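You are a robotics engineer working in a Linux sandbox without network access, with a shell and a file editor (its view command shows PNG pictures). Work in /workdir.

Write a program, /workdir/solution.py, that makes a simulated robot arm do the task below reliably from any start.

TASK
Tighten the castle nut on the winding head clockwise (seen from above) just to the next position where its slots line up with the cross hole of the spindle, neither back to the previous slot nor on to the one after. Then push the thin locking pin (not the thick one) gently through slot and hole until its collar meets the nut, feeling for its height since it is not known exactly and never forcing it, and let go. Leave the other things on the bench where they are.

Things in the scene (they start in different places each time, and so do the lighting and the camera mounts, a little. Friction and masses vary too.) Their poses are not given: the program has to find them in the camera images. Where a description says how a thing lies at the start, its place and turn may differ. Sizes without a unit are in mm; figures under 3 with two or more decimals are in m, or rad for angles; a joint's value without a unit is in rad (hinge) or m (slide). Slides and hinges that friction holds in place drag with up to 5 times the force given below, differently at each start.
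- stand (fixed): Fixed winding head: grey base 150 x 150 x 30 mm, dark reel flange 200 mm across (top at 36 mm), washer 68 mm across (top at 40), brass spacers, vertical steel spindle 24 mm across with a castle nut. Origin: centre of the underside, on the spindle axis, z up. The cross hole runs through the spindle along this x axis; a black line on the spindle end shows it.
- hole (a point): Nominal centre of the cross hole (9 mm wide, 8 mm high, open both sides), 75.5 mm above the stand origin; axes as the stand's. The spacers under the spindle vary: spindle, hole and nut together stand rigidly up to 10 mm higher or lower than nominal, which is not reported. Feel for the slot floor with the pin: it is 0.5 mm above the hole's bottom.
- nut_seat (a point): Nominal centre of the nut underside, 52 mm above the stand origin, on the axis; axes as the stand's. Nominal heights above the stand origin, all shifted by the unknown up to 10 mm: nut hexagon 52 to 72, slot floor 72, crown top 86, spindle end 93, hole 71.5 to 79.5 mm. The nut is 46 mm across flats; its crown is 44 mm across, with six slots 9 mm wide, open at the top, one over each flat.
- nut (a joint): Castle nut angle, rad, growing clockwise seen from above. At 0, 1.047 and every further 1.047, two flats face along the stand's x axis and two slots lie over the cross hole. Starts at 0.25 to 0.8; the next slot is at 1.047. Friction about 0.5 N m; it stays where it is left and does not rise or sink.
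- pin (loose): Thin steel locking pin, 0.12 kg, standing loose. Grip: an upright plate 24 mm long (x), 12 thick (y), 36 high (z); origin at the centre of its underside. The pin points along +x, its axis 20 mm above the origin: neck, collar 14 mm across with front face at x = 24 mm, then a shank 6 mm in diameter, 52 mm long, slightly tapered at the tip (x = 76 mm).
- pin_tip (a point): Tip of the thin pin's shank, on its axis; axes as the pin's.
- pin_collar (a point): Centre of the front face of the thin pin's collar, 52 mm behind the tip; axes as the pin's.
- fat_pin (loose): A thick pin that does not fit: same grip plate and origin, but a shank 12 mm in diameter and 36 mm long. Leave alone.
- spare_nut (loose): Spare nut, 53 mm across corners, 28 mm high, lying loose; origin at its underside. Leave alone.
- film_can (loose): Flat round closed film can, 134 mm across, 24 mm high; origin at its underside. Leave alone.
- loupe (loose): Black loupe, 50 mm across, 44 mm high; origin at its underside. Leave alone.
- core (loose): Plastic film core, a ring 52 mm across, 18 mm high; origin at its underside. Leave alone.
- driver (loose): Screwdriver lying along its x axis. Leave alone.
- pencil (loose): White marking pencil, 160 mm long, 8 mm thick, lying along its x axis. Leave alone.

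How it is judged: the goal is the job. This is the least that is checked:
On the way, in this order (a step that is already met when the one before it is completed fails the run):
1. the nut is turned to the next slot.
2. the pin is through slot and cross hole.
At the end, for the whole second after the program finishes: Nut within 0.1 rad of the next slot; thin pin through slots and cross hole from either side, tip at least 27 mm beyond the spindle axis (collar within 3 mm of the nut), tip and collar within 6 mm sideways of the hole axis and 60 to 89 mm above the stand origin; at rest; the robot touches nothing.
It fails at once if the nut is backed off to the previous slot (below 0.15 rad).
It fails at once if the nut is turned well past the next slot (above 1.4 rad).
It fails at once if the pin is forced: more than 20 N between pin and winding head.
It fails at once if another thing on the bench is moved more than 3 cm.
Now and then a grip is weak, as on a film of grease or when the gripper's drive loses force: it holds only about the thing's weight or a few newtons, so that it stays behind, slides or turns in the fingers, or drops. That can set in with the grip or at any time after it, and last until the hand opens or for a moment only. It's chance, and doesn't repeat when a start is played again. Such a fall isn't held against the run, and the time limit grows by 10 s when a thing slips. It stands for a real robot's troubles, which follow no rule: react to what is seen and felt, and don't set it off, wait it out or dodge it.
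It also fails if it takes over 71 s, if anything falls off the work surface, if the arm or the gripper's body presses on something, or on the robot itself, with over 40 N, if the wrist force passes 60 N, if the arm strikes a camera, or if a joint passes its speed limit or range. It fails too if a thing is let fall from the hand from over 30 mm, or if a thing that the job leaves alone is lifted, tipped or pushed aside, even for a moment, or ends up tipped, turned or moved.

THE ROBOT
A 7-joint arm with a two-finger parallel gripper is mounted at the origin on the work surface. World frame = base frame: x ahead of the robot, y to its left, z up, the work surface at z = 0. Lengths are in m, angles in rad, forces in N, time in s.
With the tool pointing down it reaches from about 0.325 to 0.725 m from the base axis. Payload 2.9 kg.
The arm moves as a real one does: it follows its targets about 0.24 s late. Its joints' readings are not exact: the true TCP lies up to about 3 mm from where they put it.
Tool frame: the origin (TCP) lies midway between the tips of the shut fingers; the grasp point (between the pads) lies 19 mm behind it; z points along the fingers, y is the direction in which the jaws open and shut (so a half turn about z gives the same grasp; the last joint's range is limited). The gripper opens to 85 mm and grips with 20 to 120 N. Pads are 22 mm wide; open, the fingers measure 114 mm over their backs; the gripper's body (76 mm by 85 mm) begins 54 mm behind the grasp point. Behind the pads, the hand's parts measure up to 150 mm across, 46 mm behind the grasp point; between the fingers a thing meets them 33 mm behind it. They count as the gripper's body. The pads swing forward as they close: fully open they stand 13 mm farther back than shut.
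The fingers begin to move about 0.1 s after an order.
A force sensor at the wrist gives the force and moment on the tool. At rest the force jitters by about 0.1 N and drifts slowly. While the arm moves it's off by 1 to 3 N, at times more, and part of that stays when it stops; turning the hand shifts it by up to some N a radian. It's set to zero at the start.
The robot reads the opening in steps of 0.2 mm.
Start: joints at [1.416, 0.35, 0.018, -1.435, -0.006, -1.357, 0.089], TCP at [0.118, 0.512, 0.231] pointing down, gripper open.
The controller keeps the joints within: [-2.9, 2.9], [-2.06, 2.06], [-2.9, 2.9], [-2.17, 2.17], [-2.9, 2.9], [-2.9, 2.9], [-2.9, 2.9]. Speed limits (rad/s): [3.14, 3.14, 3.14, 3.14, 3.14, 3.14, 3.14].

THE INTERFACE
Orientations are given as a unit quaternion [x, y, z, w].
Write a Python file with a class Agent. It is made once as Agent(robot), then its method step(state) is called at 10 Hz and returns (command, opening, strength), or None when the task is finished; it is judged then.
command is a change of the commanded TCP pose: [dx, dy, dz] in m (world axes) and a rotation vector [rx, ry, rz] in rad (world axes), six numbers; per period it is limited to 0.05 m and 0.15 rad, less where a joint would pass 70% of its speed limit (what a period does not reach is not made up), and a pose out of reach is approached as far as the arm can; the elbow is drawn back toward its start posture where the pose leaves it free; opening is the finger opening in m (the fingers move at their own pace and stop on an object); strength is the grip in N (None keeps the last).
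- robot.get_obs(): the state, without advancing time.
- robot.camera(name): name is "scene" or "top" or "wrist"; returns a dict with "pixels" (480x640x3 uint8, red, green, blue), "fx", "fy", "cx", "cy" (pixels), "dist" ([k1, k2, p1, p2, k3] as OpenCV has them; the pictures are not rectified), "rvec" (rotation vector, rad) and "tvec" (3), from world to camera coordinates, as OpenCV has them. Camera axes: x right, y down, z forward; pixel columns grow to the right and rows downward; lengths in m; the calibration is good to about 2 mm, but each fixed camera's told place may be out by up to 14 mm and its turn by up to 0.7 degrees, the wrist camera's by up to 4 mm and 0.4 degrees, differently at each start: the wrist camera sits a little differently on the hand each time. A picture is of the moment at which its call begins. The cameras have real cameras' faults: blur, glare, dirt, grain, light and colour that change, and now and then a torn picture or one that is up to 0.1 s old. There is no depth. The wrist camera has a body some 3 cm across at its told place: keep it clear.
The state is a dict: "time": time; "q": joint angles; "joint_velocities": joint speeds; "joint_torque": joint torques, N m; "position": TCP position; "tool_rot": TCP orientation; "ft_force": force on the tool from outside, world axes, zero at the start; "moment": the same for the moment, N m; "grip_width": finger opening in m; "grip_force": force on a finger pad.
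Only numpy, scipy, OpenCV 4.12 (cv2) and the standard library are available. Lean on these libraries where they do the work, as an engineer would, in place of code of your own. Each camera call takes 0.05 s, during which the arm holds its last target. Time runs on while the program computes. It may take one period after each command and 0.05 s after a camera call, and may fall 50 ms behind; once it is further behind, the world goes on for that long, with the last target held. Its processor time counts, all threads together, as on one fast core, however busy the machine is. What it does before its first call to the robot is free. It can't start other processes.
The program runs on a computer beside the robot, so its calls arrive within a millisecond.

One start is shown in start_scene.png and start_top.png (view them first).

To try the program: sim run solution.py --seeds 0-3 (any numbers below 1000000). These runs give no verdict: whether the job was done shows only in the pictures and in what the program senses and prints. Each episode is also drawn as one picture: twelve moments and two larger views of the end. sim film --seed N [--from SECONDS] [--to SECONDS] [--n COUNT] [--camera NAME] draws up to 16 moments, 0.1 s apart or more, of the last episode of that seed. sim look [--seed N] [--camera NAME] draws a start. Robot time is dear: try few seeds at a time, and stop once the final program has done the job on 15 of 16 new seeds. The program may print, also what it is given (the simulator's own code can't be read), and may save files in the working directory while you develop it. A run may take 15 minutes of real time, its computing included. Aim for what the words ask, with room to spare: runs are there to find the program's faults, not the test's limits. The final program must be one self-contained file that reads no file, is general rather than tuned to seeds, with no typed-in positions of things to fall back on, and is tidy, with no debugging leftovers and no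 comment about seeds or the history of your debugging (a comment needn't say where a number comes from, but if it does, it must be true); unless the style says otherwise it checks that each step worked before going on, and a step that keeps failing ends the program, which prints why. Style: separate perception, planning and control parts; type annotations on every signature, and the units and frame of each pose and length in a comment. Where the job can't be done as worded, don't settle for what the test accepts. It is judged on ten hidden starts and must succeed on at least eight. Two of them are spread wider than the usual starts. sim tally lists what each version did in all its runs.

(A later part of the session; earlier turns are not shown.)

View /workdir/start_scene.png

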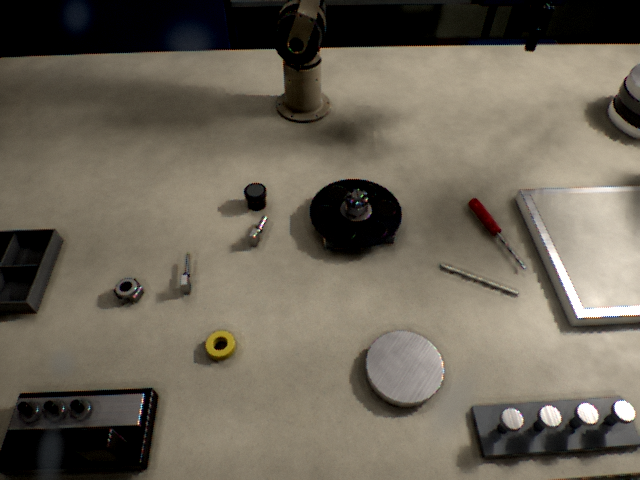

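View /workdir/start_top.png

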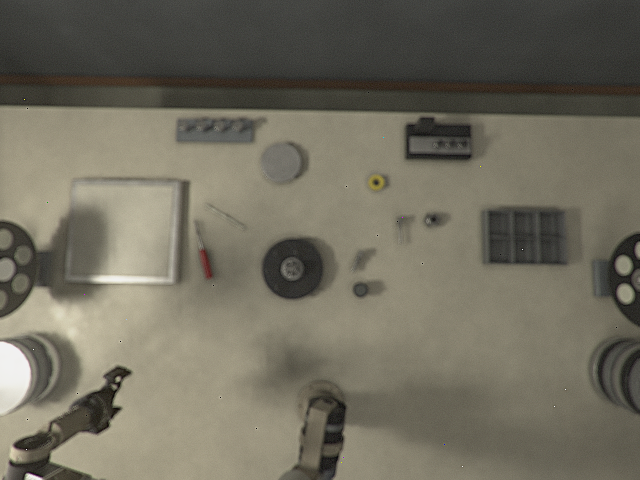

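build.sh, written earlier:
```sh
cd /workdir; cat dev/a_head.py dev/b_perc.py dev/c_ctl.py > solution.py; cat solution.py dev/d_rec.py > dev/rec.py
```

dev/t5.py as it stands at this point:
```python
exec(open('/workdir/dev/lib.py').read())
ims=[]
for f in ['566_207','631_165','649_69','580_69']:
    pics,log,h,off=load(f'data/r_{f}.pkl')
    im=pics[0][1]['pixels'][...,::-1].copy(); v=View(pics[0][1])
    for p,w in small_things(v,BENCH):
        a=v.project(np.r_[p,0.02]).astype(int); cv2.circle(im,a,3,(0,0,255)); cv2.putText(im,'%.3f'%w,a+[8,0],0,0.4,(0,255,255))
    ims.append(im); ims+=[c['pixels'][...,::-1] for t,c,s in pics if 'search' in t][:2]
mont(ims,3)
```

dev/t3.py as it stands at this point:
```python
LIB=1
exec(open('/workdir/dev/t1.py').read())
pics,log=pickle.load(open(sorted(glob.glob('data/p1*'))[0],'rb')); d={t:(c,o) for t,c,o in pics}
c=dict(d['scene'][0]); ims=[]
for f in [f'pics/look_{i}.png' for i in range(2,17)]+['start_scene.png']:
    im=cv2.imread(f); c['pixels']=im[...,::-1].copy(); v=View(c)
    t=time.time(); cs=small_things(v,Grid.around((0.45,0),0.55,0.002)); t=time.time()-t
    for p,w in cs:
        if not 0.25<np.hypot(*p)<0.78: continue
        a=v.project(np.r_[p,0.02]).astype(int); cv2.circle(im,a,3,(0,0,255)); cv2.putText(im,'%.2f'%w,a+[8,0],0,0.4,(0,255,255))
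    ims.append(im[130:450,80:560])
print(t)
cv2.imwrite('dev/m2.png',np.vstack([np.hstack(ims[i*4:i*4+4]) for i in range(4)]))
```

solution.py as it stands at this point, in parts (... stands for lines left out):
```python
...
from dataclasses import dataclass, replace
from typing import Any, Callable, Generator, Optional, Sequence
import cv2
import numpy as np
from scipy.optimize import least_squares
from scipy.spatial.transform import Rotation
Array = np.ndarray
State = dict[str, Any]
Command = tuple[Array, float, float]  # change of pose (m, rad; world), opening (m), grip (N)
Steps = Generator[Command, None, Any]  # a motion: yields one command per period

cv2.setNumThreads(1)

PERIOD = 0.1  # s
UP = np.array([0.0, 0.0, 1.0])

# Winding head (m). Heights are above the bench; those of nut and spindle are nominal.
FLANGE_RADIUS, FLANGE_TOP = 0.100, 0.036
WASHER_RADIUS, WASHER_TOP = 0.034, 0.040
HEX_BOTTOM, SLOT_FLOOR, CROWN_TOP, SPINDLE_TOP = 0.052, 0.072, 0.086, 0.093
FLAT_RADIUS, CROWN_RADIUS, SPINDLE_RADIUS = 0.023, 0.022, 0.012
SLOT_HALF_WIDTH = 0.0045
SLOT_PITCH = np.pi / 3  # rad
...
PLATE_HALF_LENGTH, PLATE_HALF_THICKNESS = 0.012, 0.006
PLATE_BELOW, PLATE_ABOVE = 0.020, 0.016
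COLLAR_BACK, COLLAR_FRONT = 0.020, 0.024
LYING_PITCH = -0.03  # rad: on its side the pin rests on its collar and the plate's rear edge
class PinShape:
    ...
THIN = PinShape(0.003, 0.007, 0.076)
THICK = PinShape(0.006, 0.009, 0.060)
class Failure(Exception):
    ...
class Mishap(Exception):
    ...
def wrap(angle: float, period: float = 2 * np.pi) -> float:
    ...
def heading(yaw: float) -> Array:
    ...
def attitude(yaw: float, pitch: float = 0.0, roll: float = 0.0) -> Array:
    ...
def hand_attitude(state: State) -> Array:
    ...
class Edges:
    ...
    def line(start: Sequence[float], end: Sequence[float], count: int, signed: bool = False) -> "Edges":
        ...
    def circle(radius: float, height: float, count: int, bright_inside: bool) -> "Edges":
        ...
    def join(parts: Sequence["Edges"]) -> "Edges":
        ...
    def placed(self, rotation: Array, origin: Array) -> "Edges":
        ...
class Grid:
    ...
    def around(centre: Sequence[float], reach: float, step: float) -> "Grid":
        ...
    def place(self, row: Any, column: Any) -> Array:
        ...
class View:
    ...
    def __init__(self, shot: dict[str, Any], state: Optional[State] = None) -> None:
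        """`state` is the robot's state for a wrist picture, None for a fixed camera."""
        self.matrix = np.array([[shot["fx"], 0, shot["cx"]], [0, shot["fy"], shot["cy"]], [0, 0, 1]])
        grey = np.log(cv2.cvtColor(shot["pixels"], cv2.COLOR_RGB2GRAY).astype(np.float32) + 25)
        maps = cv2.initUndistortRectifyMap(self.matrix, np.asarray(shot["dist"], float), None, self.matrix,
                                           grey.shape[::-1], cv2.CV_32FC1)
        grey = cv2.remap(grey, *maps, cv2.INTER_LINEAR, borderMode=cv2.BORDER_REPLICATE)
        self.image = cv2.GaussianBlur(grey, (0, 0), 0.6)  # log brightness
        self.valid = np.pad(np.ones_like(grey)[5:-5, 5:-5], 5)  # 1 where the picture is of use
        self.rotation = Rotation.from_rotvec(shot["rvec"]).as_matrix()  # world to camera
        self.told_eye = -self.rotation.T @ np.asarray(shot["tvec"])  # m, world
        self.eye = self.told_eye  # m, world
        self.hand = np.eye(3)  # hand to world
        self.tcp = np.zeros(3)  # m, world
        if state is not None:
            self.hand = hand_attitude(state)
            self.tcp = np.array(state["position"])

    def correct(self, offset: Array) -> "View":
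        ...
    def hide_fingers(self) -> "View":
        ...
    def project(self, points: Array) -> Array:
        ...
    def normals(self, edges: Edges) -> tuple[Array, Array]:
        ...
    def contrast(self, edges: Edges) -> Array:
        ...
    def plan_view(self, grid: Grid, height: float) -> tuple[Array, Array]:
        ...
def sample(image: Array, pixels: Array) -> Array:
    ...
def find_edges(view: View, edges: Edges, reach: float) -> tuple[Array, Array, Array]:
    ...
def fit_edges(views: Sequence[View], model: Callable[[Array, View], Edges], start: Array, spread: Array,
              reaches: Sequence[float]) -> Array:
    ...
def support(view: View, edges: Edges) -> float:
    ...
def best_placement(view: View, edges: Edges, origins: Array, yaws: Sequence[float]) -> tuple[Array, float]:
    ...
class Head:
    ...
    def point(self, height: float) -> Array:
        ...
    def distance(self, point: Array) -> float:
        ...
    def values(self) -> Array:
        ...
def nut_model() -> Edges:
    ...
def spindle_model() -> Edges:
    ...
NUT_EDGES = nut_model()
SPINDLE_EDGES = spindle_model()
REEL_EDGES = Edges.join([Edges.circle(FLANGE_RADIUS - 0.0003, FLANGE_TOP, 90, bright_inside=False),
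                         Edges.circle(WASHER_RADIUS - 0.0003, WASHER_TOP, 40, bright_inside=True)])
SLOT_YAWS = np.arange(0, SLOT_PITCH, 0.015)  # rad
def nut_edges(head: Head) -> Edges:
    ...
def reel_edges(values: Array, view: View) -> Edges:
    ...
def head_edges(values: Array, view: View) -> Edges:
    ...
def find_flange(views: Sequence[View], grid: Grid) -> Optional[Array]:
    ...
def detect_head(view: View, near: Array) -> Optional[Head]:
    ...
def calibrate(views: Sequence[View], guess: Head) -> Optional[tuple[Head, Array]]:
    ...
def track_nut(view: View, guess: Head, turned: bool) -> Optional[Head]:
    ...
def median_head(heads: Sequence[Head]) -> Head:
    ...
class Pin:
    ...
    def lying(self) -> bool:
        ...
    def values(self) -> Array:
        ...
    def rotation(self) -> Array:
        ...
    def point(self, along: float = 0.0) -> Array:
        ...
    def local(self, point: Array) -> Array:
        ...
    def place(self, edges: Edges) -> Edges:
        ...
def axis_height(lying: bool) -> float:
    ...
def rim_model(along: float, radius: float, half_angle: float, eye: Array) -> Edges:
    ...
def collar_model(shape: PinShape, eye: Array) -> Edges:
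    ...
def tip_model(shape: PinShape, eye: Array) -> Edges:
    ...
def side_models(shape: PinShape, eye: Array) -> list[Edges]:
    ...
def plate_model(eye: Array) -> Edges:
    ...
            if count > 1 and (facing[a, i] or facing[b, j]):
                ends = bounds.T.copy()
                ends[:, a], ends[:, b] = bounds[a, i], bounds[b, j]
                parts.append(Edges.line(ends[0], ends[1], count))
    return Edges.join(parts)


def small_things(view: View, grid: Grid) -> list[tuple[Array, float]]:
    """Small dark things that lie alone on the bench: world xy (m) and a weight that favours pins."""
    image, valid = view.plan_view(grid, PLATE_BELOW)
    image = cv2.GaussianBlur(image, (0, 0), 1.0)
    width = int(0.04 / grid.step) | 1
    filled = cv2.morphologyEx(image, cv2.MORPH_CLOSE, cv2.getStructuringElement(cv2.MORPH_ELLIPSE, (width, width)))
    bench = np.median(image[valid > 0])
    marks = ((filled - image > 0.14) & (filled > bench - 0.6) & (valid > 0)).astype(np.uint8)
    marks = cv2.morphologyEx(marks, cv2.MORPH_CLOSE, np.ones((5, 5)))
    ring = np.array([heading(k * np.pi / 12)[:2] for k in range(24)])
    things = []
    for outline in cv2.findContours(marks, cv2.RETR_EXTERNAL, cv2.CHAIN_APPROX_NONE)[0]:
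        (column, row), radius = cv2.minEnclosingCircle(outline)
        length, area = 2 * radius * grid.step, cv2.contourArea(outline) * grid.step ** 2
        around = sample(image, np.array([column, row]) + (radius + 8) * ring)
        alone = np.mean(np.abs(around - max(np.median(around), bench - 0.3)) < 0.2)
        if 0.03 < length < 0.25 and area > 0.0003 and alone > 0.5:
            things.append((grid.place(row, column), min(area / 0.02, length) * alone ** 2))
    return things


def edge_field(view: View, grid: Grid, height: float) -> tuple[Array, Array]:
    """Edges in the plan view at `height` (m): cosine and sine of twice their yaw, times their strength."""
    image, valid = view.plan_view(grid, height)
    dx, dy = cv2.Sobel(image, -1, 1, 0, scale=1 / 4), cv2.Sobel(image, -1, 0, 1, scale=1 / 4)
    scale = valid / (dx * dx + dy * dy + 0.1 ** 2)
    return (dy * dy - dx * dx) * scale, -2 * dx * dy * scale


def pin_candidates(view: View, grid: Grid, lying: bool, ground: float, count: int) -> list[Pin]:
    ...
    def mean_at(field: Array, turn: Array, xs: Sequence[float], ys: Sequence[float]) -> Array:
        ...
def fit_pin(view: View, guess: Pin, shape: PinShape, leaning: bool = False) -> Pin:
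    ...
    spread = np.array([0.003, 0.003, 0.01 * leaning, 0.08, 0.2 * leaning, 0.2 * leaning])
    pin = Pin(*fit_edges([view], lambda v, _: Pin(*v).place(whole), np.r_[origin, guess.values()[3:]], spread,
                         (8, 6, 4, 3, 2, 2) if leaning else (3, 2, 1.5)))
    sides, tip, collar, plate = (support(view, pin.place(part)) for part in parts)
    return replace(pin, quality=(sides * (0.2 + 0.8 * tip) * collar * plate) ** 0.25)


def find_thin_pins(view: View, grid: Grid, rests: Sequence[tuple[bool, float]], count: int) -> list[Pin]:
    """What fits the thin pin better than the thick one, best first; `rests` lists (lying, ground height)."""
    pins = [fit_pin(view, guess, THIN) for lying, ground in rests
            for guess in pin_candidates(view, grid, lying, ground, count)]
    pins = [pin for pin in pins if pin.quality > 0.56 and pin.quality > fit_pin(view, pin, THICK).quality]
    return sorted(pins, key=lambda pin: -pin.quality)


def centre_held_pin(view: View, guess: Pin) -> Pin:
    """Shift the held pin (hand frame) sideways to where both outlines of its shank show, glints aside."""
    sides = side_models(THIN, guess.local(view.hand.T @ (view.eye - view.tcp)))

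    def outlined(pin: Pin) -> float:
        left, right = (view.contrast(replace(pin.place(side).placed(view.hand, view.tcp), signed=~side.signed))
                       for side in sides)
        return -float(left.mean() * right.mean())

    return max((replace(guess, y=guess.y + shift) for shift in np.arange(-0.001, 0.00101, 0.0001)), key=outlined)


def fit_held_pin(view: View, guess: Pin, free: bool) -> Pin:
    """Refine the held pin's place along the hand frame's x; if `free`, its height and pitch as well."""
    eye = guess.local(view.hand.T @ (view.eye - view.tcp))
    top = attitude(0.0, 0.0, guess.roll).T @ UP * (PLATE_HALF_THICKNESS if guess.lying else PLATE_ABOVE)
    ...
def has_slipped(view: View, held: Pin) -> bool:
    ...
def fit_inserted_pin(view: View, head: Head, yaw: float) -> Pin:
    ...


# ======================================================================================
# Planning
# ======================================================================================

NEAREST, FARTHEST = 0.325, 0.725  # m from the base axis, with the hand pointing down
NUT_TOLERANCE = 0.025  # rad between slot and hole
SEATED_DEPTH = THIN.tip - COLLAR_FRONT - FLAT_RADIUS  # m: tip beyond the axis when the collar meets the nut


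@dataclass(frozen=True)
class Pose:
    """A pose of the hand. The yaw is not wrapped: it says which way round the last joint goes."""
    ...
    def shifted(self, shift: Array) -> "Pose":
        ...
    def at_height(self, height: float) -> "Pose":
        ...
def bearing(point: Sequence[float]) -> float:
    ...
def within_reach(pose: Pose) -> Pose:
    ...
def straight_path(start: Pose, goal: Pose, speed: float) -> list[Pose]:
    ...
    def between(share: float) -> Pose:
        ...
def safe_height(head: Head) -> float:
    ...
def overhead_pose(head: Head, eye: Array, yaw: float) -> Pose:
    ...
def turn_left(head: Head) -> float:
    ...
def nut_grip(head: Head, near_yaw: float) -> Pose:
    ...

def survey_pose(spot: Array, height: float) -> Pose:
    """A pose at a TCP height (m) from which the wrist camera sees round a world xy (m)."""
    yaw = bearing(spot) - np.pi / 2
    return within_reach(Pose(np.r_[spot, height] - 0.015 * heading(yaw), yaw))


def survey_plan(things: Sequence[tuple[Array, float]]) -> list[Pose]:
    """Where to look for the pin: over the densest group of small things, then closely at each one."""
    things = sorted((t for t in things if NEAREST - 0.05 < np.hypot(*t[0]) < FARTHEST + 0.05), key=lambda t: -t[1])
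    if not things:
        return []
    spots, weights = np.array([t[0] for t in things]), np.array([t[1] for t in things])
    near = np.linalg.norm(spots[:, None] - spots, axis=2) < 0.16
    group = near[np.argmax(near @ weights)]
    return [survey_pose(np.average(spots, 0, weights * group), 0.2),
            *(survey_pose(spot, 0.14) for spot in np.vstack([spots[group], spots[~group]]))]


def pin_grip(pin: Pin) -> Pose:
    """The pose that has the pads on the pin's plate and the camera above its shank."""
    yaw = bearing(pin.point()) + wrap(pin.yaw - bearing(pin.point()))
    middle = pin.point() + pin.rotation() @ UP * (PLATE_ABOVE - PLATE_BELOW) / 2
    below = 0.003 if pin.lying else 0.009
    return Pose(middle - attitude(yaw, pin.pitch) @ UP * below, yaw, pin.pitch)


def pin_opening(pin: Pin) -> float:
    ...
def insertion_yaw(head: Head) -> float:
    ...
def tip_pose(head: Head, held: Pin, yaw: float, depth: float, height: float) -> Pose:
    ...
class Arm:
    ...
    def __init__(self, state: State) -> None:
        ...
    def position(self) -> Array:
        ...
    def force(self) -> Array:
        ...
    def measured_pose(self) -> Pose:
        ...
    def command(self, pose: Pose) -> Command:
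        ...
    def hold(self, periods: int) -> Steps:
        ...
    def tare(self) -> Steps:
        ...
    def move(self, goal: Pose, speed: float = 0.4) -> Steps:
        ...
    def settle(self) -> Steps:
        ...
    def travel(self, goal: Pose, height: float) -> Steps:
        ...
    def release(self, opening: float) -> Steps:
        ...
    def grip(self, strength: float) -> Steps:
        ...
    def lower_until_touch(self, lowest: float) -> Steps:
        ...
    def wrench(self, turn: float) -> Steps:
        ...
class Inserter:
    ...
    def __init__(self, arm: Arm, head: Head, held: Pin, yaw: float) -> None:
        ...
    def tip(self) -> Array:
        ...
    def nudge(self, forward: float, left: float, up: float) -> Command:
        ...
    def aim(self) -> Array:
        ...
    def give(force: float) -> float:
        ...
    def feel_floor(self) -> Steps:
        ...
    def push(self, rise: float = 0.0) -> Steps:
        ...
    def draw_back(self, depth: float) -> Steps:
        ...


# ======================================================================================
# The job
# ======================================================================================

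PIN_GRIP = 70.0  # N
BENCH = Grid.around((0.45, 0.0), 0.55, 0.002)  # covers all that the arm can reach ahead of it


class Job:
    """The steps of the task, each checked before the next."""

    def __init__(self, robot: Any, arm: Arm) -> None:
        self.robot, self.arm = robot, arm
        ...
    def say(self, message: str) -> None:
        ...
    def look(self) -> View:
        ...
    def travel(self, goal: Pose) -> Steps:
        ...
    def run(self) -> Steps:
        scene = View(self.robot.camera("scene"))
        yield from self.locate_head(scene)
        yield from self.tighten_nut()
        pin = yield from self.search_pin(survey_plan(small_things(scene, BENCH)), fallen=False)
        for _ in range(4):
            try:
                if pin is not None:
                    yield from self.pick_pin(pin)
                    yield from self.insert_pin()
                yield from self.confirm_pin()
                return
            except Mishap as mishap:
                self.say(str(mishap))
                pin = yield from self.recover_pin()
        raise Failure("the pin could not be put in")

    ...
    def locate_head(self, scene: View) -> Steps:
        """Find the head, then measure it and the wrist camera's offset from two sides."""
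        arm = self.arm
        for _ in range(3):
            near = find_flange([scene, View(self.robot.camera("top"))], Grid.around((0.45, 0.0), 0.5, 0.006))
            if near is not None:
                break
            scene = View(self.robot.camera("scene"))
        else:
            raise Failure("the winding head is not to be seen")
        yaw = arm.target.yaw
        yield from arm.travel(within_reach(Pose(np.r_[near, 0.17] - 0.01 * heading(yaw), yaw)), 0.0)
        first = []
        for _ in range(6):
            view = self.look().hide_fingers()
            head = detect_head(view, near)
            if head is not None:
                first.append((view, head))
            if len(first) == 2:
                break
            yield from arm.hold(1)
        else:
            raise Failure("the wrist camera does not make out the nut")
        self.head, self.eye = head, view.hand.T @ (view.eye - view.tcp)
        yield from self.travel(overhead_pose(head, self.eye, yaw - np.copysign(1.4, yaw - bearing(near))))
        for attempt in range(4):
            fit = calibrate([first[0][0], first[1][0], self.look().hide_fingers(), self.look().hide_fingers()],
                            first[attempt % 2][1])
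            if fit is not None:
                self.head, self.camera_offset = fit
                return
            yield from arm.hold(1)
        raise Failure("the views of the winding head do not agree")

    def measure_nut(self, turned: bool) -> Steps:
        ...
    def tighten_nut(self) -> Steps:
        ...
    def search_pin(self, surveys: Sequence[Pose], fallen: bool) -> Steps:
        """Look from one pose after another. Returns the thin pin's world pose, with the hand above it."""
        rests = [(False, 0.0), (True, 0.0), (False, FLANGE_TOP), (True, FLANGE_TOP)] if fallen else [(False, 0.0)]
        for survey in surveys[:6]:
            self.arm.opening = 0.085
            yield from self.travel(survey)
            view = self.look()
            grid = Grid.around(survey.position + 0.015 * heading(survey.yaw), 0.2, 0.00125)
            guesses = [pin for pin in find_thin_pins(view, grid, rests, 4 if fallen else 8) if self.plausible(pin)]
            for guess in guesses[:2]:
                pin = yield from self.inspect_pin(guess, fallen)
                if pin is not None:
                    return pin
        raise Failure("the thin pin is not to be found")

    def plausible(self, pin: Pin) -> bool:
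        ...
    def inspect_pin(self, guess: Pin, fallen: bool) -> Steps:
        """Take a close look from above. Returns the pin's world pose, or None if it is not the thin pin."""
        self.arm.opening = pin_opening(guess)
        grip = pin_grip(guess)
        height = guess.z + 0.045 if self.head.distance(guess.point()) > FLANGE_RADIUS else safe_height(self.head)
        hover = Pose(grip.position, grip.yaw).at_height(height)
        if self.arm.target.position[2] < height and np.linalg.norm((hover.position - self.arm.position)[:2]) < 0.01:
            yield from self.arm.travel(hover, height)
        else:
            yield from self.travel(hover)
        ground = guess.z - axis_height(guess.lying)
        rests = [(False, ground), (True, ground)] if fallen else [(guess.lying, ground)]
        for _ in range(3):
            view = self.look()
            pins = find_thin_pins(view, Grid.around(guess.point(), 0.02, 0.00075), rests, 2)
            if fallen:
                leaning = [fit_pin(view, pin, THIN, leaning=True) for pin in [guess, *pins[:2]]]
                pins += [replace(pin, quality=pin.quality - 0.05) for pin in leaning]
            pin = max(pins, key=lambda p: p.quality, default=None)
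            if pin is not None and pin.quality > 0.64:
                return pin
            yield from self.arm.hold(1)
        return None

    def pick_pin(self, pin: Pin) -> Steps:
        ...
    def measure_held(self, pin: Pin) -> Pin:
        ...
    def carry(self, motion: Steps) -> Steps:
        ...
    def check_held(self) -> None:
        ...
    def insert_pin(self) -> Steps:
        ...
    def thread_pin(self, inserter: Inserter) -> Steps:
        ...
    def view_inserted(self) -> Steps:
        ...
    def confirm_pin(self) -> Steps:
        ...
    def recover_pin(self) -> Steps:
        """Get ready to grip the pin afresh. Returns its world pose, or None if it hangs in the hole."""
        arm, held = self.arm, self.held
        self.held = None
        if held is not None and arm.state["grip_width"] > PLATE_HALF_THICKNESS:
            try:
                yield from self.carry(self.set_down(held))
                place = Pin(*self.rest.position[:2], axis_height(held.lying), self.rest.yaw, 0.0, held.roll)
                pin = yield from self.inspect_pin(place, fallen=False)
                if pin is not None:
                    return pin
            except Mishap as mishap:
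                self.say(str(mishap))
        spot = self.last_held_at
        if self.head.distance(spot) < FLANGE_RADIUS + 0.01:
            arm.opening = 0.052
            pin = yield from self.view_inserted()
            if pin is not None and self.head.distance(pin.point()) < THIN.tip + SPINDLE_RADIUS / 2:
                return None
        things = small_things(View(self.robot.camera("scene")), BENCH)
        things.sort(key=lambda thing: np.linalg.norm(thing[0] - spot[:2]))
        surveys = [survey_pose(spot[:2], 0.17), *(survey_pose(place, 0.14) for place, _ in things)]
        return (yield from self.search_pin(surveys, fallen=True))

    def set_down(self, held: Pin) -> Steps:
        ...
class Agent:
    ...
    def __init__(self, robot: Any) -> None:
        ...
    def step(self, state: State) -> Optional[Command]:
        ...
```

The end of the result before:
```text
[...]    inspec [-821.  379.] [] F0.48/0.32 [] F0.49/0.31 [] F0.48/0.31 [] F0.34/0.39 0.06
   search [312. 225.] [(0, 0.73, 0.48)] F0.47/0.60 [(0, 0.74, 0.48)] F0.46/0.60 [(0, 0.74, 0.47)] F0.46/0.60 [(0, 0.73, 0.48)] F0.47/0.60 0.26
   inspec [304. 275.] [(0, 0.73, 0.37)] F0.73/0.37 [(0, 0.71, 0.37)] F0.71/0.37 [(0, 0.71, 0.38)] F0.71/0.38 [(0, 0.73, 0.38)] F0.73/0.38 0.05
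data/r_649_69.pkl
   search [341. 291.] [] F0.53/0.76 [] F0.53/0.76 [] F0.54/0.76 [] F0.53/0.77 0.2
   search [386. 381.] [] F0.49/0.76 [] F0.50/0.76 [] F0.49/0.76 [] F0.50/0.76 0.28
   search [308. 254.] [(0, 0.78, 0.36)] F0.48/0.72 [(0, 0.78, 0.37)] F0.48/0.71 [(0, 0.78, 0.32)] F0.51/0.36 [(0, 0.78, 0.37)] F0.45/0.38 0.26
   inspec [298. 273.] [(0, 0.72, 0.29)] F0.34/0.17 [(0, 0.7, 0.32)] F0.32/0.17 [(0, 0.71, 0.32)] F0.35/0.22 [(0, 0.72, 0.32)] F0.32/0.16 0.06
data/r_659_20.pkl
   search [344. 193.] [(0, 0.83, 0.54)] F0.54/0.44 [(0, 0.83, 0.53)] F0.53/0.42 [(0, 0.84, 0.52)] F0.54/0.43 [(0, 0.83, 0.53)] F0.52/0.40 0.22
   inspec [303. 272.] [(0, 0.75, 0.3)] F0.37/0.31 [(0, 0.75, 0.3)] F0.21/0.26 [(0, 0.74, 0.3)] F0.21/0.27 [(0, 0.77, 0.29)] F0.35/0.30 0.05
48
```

```bash
cd /workdir; python3 - <<'E'
exec(open('dev/ed.py').read())
sub(B,"def find_thin_pins(","def centre_held_pin(",'''def find_thin_pins(view: View, grid: Grid, rests: Sequence[tuple[bool, float]], count: int) -> list[Pin]:
    """What fits the thin pin better than the thick one, best first; `rests` lists (lying, ground height)."""
    def by_quality(pins: Sequence[Pin]) -> list[Pin]:
        return sorted(pins, key=lambda pin: -pin.quality)

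    found = []
    for pin in by_quality([fit_pin(view, guess, THIN) for lying, ground in rests
                           for guess in pin_candidates(view, grid, lying, ground, count)])[:4]:
        # A glint along the shank can catch the fit, so it is started from either side as well.
        starts = [Pin(*pin.values() + np.r_[shift * heading(pin.yaw + np.pi / 2), 0.0, 0.0, 0.0])
                  for shift in (-0.001, 0.001)]
        pin = by_quality([pin, *(fit_pin(view, start, THIN) for start in starts)])[0]
        distinct = all(np.linalg.norm(pin.values() - other.values()) > 0.01 for other in found)
        if distinct and pin.quality > max(0.54, fit_pin(view, pin, THICK).quality):
            found.append(pin)
    return by_quality(found)


''')
sub(B,"def small_things(","def edge_field(",'''def small_things(view: View) -> list[tuple[Array, float]]:
    """Small dark things that lie alone on the bench: world xy (m), and how like a pin each is (0 to 1)."""
    grid = Grid.around(BENCH_CENTRE, BENCH_REACH, 0.002)
    image, valid = view.plan_view(grid, PLATE_BELOW)
    image = cv2.GaussianBlur(image, (0, 0), 1.0)
    filled = cv2.morphologyEx(image, cv2.MORPH_CLOSE, cv2.getStructuringElement(cv2.MORPH_ELLIPSE, (21, 21)))
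    bench = np.median(image[valid > 0])
    marks = ((filled - image > 0.14) & (filled > bench - 0.6) & (valid > 0)).astype(np.uint8)
    marks = cv2.morphologyEx(marks, cv2.MORPH_CLOSE, np.ones((5, 5)))
    thickness = 2 * grid.step * cv2.distanceTransform(marks, cv2.DIST_L2, 3)
    bench_hue = np.median(view.hue[::8, ::8], axis=(0, 1))
    ring = np.array([heading(k * np.pi / 12)[:2] for k in range(24)])
    count, labels, stats, _ = cv2.connectedComponentsWithStats(marks)
    things = []
    for label in range(1, count):
        if not 0.0003 < stats[label, cv2.CC_STAT_AREA] * grid.step ** 2 < 0.008:
            continue
        rows, columns = np.nonzero(labels == label)
        (column, row), radius = cv2.minEnclosingCircle(np.c_[columns, rows].astype(np.float32))
        around = sample(image, np.array([column, row]) + (radius + 8) * ring)
        alone = np.mean(np.abs(around - max(np.median(around), bench - 0.3)) < 0.2)
        u, v = view.project(np.c_[grid.place(rows, columns), np.full(len(rows), PLATE_BELOW)]).astype(int).T
        grey = np.mean(np.linalg.norm(view.hue[v, u] - bench_hue, axis=1) < 0.3)
        sized = max(np.exp(-(np.log(2 * radius * grid.step / 0.095) / 0.5) ** 2), 0.05)
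        stout = np.clip(thickness[rows, columns].max() / 0.024, 0.0, 1.0)
        likeness = alone ** 2 * grey ** 4 * sized * stout ** 2
        if likeness > 0.02:
            things.append((grid.place(row, column), float(likeness)))
    return things


''')
rep(B,'''        self.valid = np.pad(''','''        colour = np.log(cv2.blur(shot["pixels"], (5, 5)).astype(np.float32) + 25)
        self.hue = colour[..., ::2] - colour[..., 1:2]  # log of red and of blue over green
        self.valid = np.pad(''')
rep(A,"UP = np.array([0.0, 0.0, 1.0])\n","UP = np.array([0.0, 0.0, 1.0])\nBENCH_CENTRE, BENCH_REACH = (0.45, 0.0), 0.55  # m, world: the square ahead of the robot that is searched\n")
rep(C,"BENCH = Grid.around((0.45, 0.0), 0.55, 0.002)  # covers all that the arm can reach ahead of it\n","")
rep(C,"small_things(scene, BENCH)","small_things(scene)")
rep(C,'small_things(View(self.robot.camera("scene")), BENCH)','small_things(View(self.robot.camera("scene")))')
rep(C,"Grid.around((0.45, 0.0), 0.5, 0.006)","Grid.around(BENCH_CENTRE, BENCH_REACH, 0.006)")
rep(C,"    return within_reach(Pose(np.r_[spot, height] - 0.015 * heading(yaw), yaw))","    return within_reach(Pose(np.r_[spot, height] - SURVEY_LEAD * heading(yaw), yaw))")
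rep(C,"NUT_TOLERANCE = ","SURVEY_LEAD = 0.045  # m from the TCP along the hand's x: the middle of what the camera sees past the fingers\nNUT_TOLERANCE = ")
rep(C,"""            view = self.look()
            grid = Grid.around(survey.position + 0.015 * heading(survey.yaw), 0.2, 0.00125)""","""            view = self.look().hide_fingers()
            grid = Grid.around(survey.position + SURVEY_LEAD * heading(survey.yaw), 0.2, 0.00125)""")
rep(C,"pin.quality > 0.64","pin.quality > 0.6")
rep(C,"surveys[:6]","surveys[:8]")
sub(C,"def survey_plan(","def pin_grip(",'''def survey_plan(things: Sequence[tuple[Array, float]]) -> list[Pose]:
    """Where to look for the pin: over the likeliest group of small things, then closely at each one."""
    things = sorted((t for t in things if NEAREST - 0.05 < np.hypot(*t[0]) < FARTHEST + 0.05), key=lambda t: -t[1])
    if not things:
        return []
    spots, weights = np.array([t[0] for t in things]), np.array([t[1] for t in things])
    near = np.linalg.norm(spots[:, None] - spots, axis=2) < 0.17
    middle = np.average(spots, 0, weights * near[np.argmax(near @ weights)])
    return [survey_pose(middle, 0.21), *(survey_pose(spot, 0.17) for spot in spots)]


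''')
E
sh dev/build.sh; cat > dev/t3.py <<'E'
exec(open('/workdir/dev/lib.py').read())
c=dict(load('data/r_580_69.pkl')[0][0][1]); ims=[]
for f in [f'pics/look_{i}.png' for i in list(range(2,17))+list(range(29,49))]+['start_scene.png']:
    im=cv2.imread(f); c['pixels']=im[...,::-1].copy(); v=View(c)
    t=time.time(); cs=small_things(v); t=time.time()-t
    for p,w in cs:
        if not 0.275<np.hypot(*p)<0.775: continue
        a=v.project(np.r_[p,0.02]).astype(int); cv2.circle(im,a,2,(0,0,255)); cv2.putText(im,'%d'%(w*100),a+[8,0],0,0.45,(0,255,255))
    s=survey_plan(cs)[0]; cv2.circle(im,v.project(np.r_[(s.position+SURVEY_LEAD*heading(s.yaw))[:2],0]).astype(int),6,(0,255,0),2)
    ims.append(cv2.resize(im[150:430,80:560],None,fx=.8,fy=.8,interpolation=cv2.INTER_AREA))
print(t); mont(ims,5)
E
python3 dev/t3.py
```

View /workdir/dev/m.png

```text
0.0340118408203125
```

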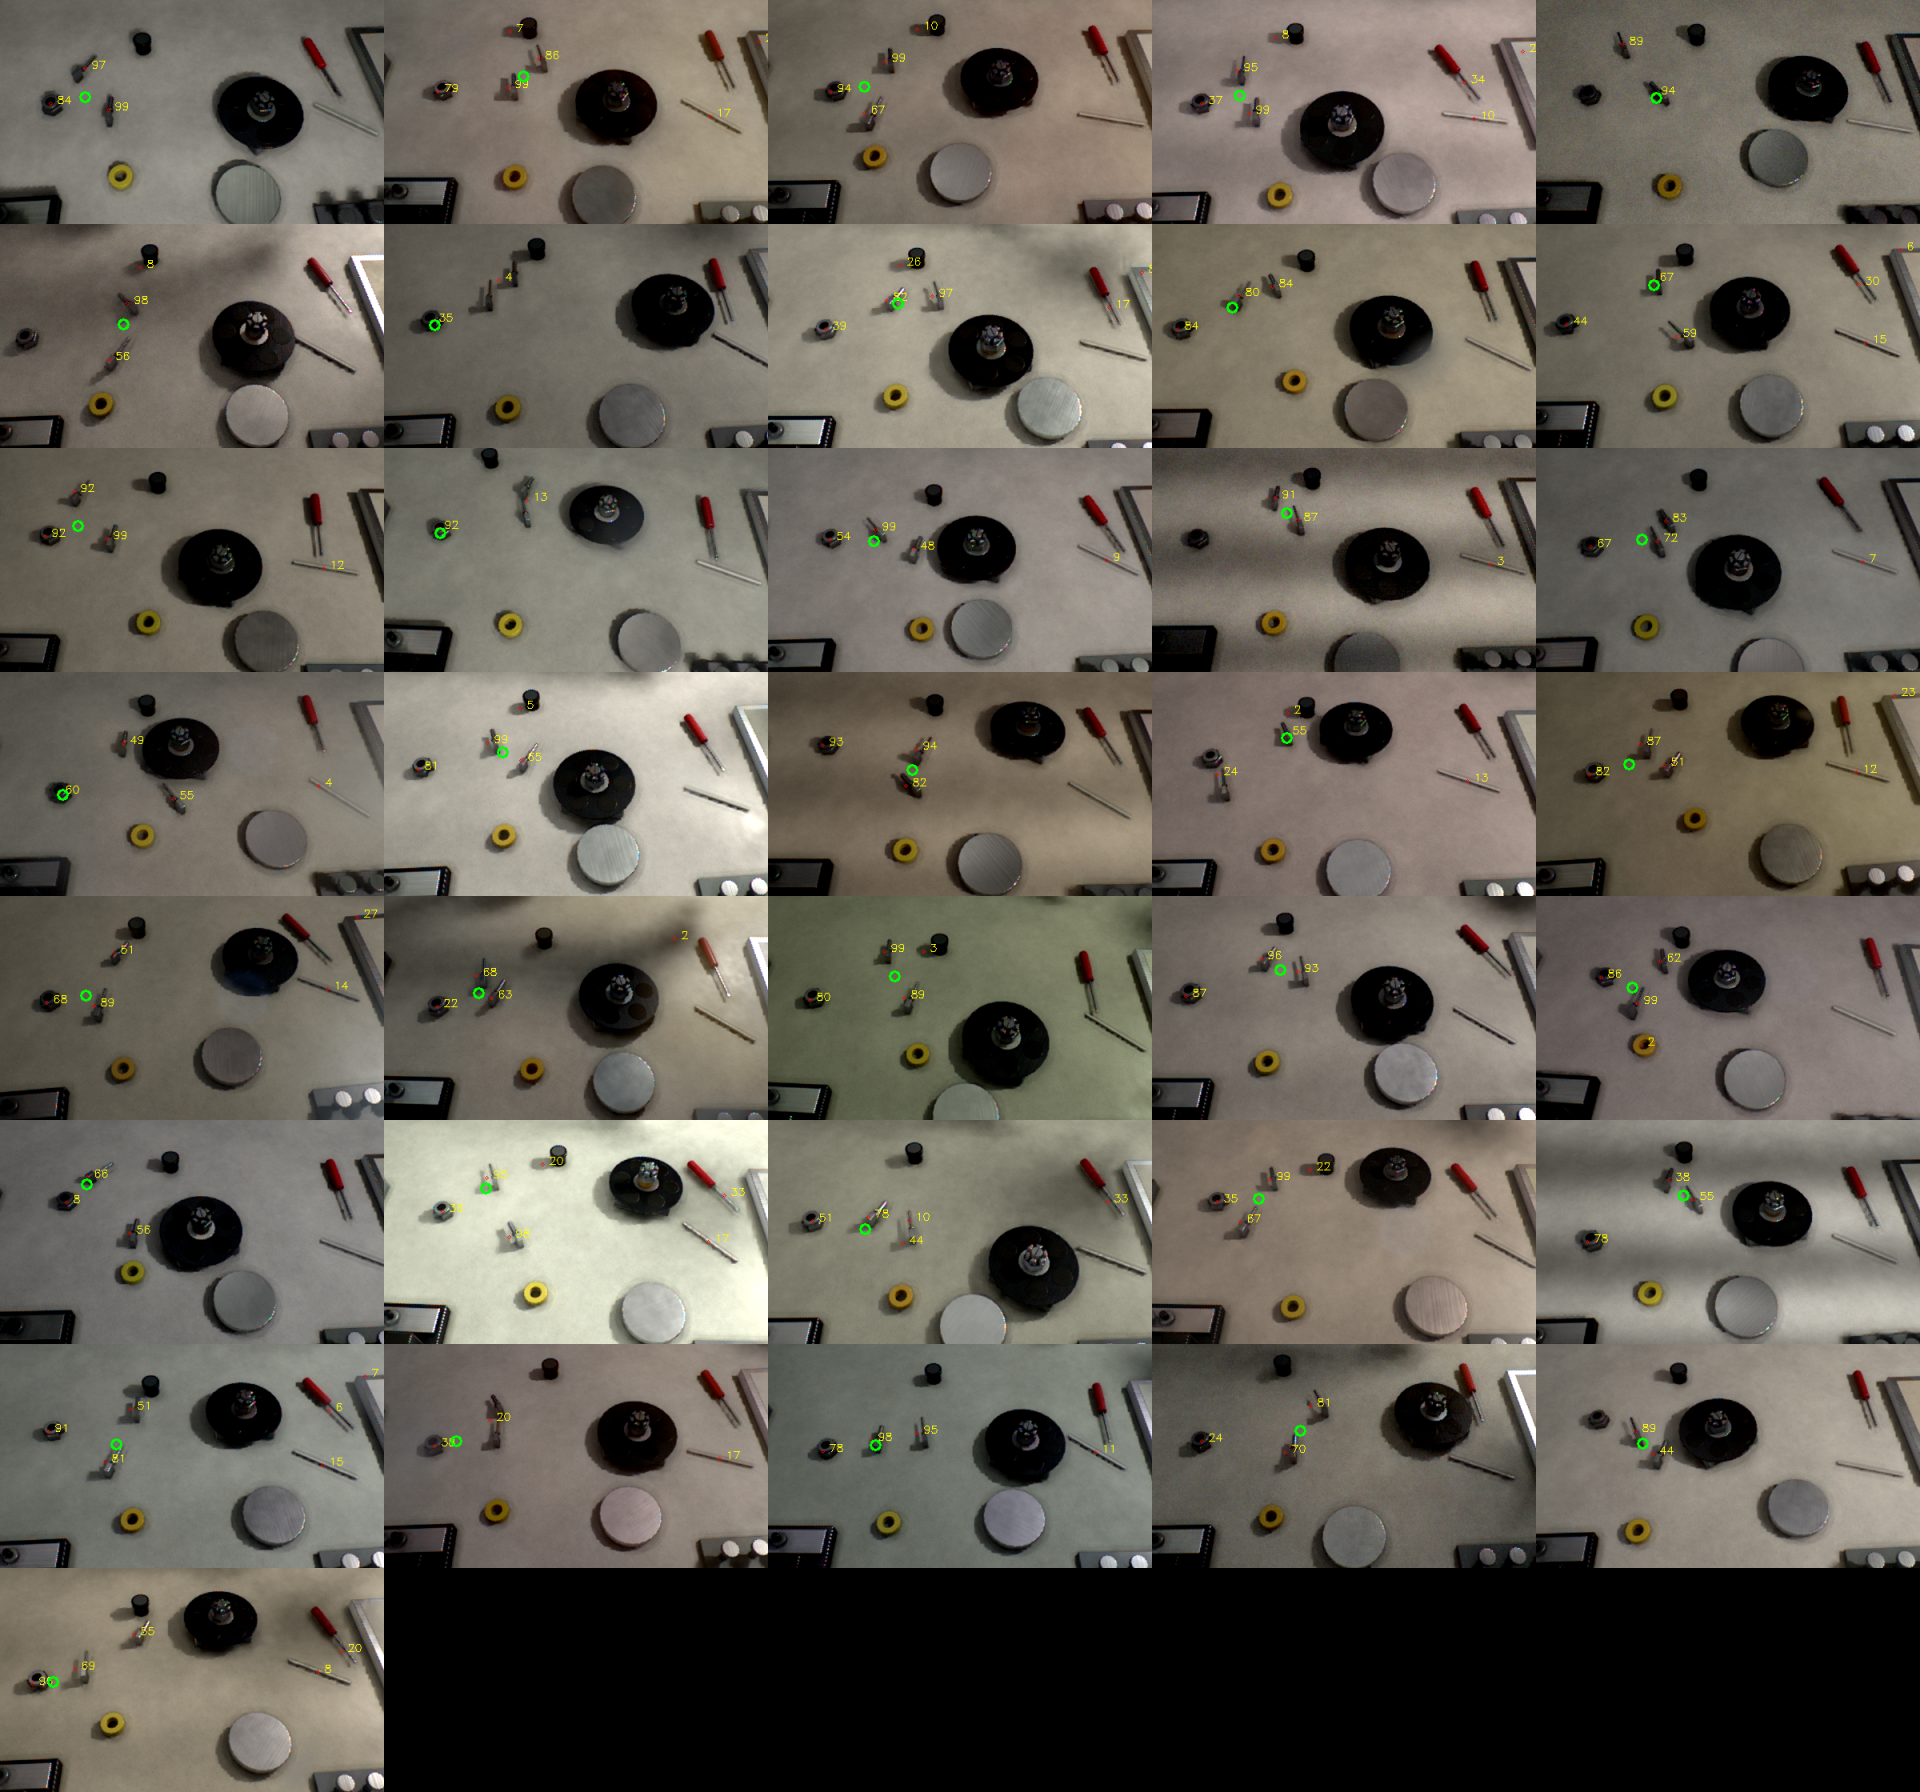

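```bash
cd /workdir; python3 - <<'E'
exec(open('dev/ed.py').read())
rep(B,"** 2), 0.05)","** 2), 0.3)")
rep(B,"** 2 < 0.008:","** 2 < 0.01:")
rep(B,"        likeness = alone ** 2 * grey ** 4 * sized * stout ** 2\n","        oblong = np.clip(3.0 - 5.0 * len(rows) / (np.pi * radius ** 2), 0.15, 1.0)\n        likeness = alone ** 2 * grey ** 4 * sized * stout ** 2 * oblong\n")
sub(C,"def survey_plan(","def pin_grip(",'''def survey_plan(things: Sequence[tuple[Array, float]]) -> list[Pose]:
    """Where to look for the pin: over the likeliest group of small things, at each one, then all across."""
    things = sorted((t for t in things if NEAREST - 0.05 < np.hypot(*t[0]) < FARTHEST + 0.05), key=lambda t: -t[1])[:5]
    sweep = [survey_pose((NEAREST + FARTHEST) / 2 * heading(yaw)[:2], 0.21) for yaw in np.linspace(-0.7, 0.7, 5)]
    if not things:
        return sweep
    spots, weights = np.array([t[0] for t in things]), np.array([t[1] for t in things])
    near = np.linalg.norm(spots[:, None] - spots, axis=2) < 0.22
    middle = np.average(spots, 0, weights * near[np.argmax(near @ weights)])
    return [survey_pose(middle, 0.21), *(survey_pose(spot, 0.17) for spot in spots), *sweep]


''')
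rep(C,"surveys[:8]","surveys")
rep(C,"for place, _ in things)]","for place, _ in things[:5])]")
E
sh dev/build.sh; python3 dev/t3.py
cat > dev/inj.sh <<'E'
# usage: inj.sh tagword nth seeds : opens the fingers briefly at the nth period whose tag contains tagword
cd /workdir; cp dev/rec.py dev/inj.py; cat >> dev/inj.py <<F
_n=[0,0]
def inject(s,c,tag):
    if '$1' in tag: _n[0]+=1
    if _n[0]>=$2 and _n[1]<${4:-3}:
        if not _n[1]: print('   INJECT',round(s.arm.state['time'],1),tag)
        _n[1]+=1; return c[0],0.02,c[2]
    return c
F
sim run dev/inj.py --seeds $3 | grep -v 'held \['
E
sh dev/inj.sh insert_pin/carry 16 11-11; sh dev/inj.sh feel_floor 6 12-12; sh dev/inj.sh thread_pin/push 22 13-13
```

```text
0.03639626502990723
seed 11: ran (50.55 s, 2.05 s of it while the program computed)
  peaks (forces smoothed over 0.04 s; joint_speed as a share of its limit): {'wrist_N': 14.03, 'joint_speed': 0.51}
  printed:
      5.2 s  the nut is 0.281 rad before the next slot
     12.5 s  nut turned: the slot is +0.010 rad from the hole
         pins [(0.424, -0.309, 0.02, 2.82, 0.0, 0.86), (0.423, -0.311, 0.02, 2.79, 0.0, 0.81)]
         pins [(0.424, -0.311, 0.02, 2.81, 0.0, 0.76)]
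     19.8 s  pin gripped standing
       INJECT 22.3 insert_pin/carry
     22.9 s  the pin fell from the fingers
         pins []
         pins [(0.473, -0.139, 0.02, -2.45, 0.0, 0.7)]
         pins [(0.474, -0.14, 0.02, -2.45, 0.0, 0.81)]
     30.4 s  pin gripped standing
     39.6 s  touched -0.4 mm from where the slot floor was seen
     46.8 s  pin pushed in: its tip is 28.9 mm beyond the axis
         ins q 0.83 gap 0.6 roll -0.02
         ins q 0.88 gap 0.5 roll -0.01
         ins q 0.85 gap 0.6 roll -0.02
     49.0 s  the collar is 0.5 mm from the nut, the slot +0.015 rad from the hole
     49.0 s  done
    /workdir/data/r_631_83.pkl [ 0.6318  0.0832 -0.0066  2.5724  0.4933] [3.3 2.8 1.3]
seed 11 drawn, picture: /workdir/pics/film_17_11.png
1 run
seed 12: stopped at 71.00 s: out of time (71.0 s, 1.2 s of it while the program computed)
  peaks (forces smoothed over 0.04 s; joint_speed as a share of its limit): {'wrist_N': 23.23, 'joint_speed': 0.51}
  printed:
      5.0 s  the nut is 0.671 rad before the next slot
     13.1 s  nut turned: the slot is +0.002 rad from the hole
         pins [(0.505, -0.135, 0.02, -2.85, 0.0, 0.75)]
         pins [(0.504, -0.136, 0.02, -2.84, 0.0, 0.66)]
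     19.1 s  pin gripped standing
       INJECT 25.0 insert_pin/thread_pin/feel_floor
     25.6 s  the pin fell from the fingers
         ins q 0.39 gap -1.4 roll 1.90
         ins q 0.40 gap -1.5 roll 0.02
         ins q 0.40 gap -2.1 roll 0.06
         pins [(0.361, 0.126, 0.02, -0.29, 0.0, 0.7), (0.355, 0.123, 0.056, -0.29, 0.0, 0.57)]
         pins [(0.356, 0.126, 0.02, -0.34, 0.0, 0.6)]
     34.1 s  pin gripped standing
     35.1 s  the pin has slipped in the fingers
         pins [(0.354, 0.127, 0.02, -0.33, 0.0, 0.64), (0.357, 0.126, 0.02, -0.36, 0.0, 0.58)]
     41.7 s  pin gripped standing
     42.6 s  the pin has slipped in the fingers
         pins [(0.359, 0.127, 0.02, -0.33, 0.0, 0.63)]
     50.0 s  pin gripped standing
     58.9 s  the slot floor was not felt
     65.0 s  the pin sticks with its tip +23.0 mm from the axis
     66.8 s  the pin sticks with its tip +23.0 mm from the axis
     68.7 s  pin pushed in: its tip is 23.0 mm beyond the axis
         ins q 0.59 gap -1.6 roll 0.00
         ins q 0.55 gap -1.5 roll 0.01
         ins q 0.62 gap 16.5 roll 0.04
     70.5 s  the collar is 16.5 mm from the nut, the slot -0.012 rad from the hole
seed 12 drawn, picture: /workdir/pics/film_18_12.png
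1 run
seed 13: stopped at 71.00 s: out of time (71.0 s, 0.33 s of it while the program computed)
  peaks (forces smoothed over 0.04 s; joint_speed as a share of its limit): {'wrist_N': 20.08, 'joint_speed': 0.61}
  printed:
      5.1 s  the nut is 0.274 rad before the next slot
     12.9 s  nut turned: the slot is +0.001 rad from the hole
         pins [(0.527, -0.194, 0.02, -2.5, 0.0, 0.83), (0.528, -0.194, 0.02, -2.53, 0.0, 0.8), (0.533, -0.203, 0.02, -2.69, 0.0, 0.56)]
         pins [(0.529, -0.195, 0.02, -2.51, 0.0, 0.72)]
     18.5 s  pin gripped standing
     28.3 s  touched -1.3 mm from where the slot floor was seen
       INJECT 30.4 insert_pin/thread_pin/push
     31.9 s  the pin sticks with its tip +1.9 mm from the axis
     33.8 s  the pin sticks with its tip +4.9 mm from the axis
     43.7 s  touched -0.7 mm from where the slot floor was seen
     47.4 s  the pin sticks with its tip +2.1 mm from the axis
     49.3 s  the pin sticks with its tip +5.1 mm from the axis
     53.5 s  the pin does not go into the hole
         pins [(0.535, -0.193, 0.02, -2.48, 0.0, 0.75)]
     63.1 s  pin gripped standing
    /workdir/data/r_580_52.pkl [ 0.5807  0.0524 -0.0071  2.852   0.7611] [-0.4  3.7 -1.5]
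seed 13 drawn, picture: /workdir/pics/film_19_13.png
1 run
```

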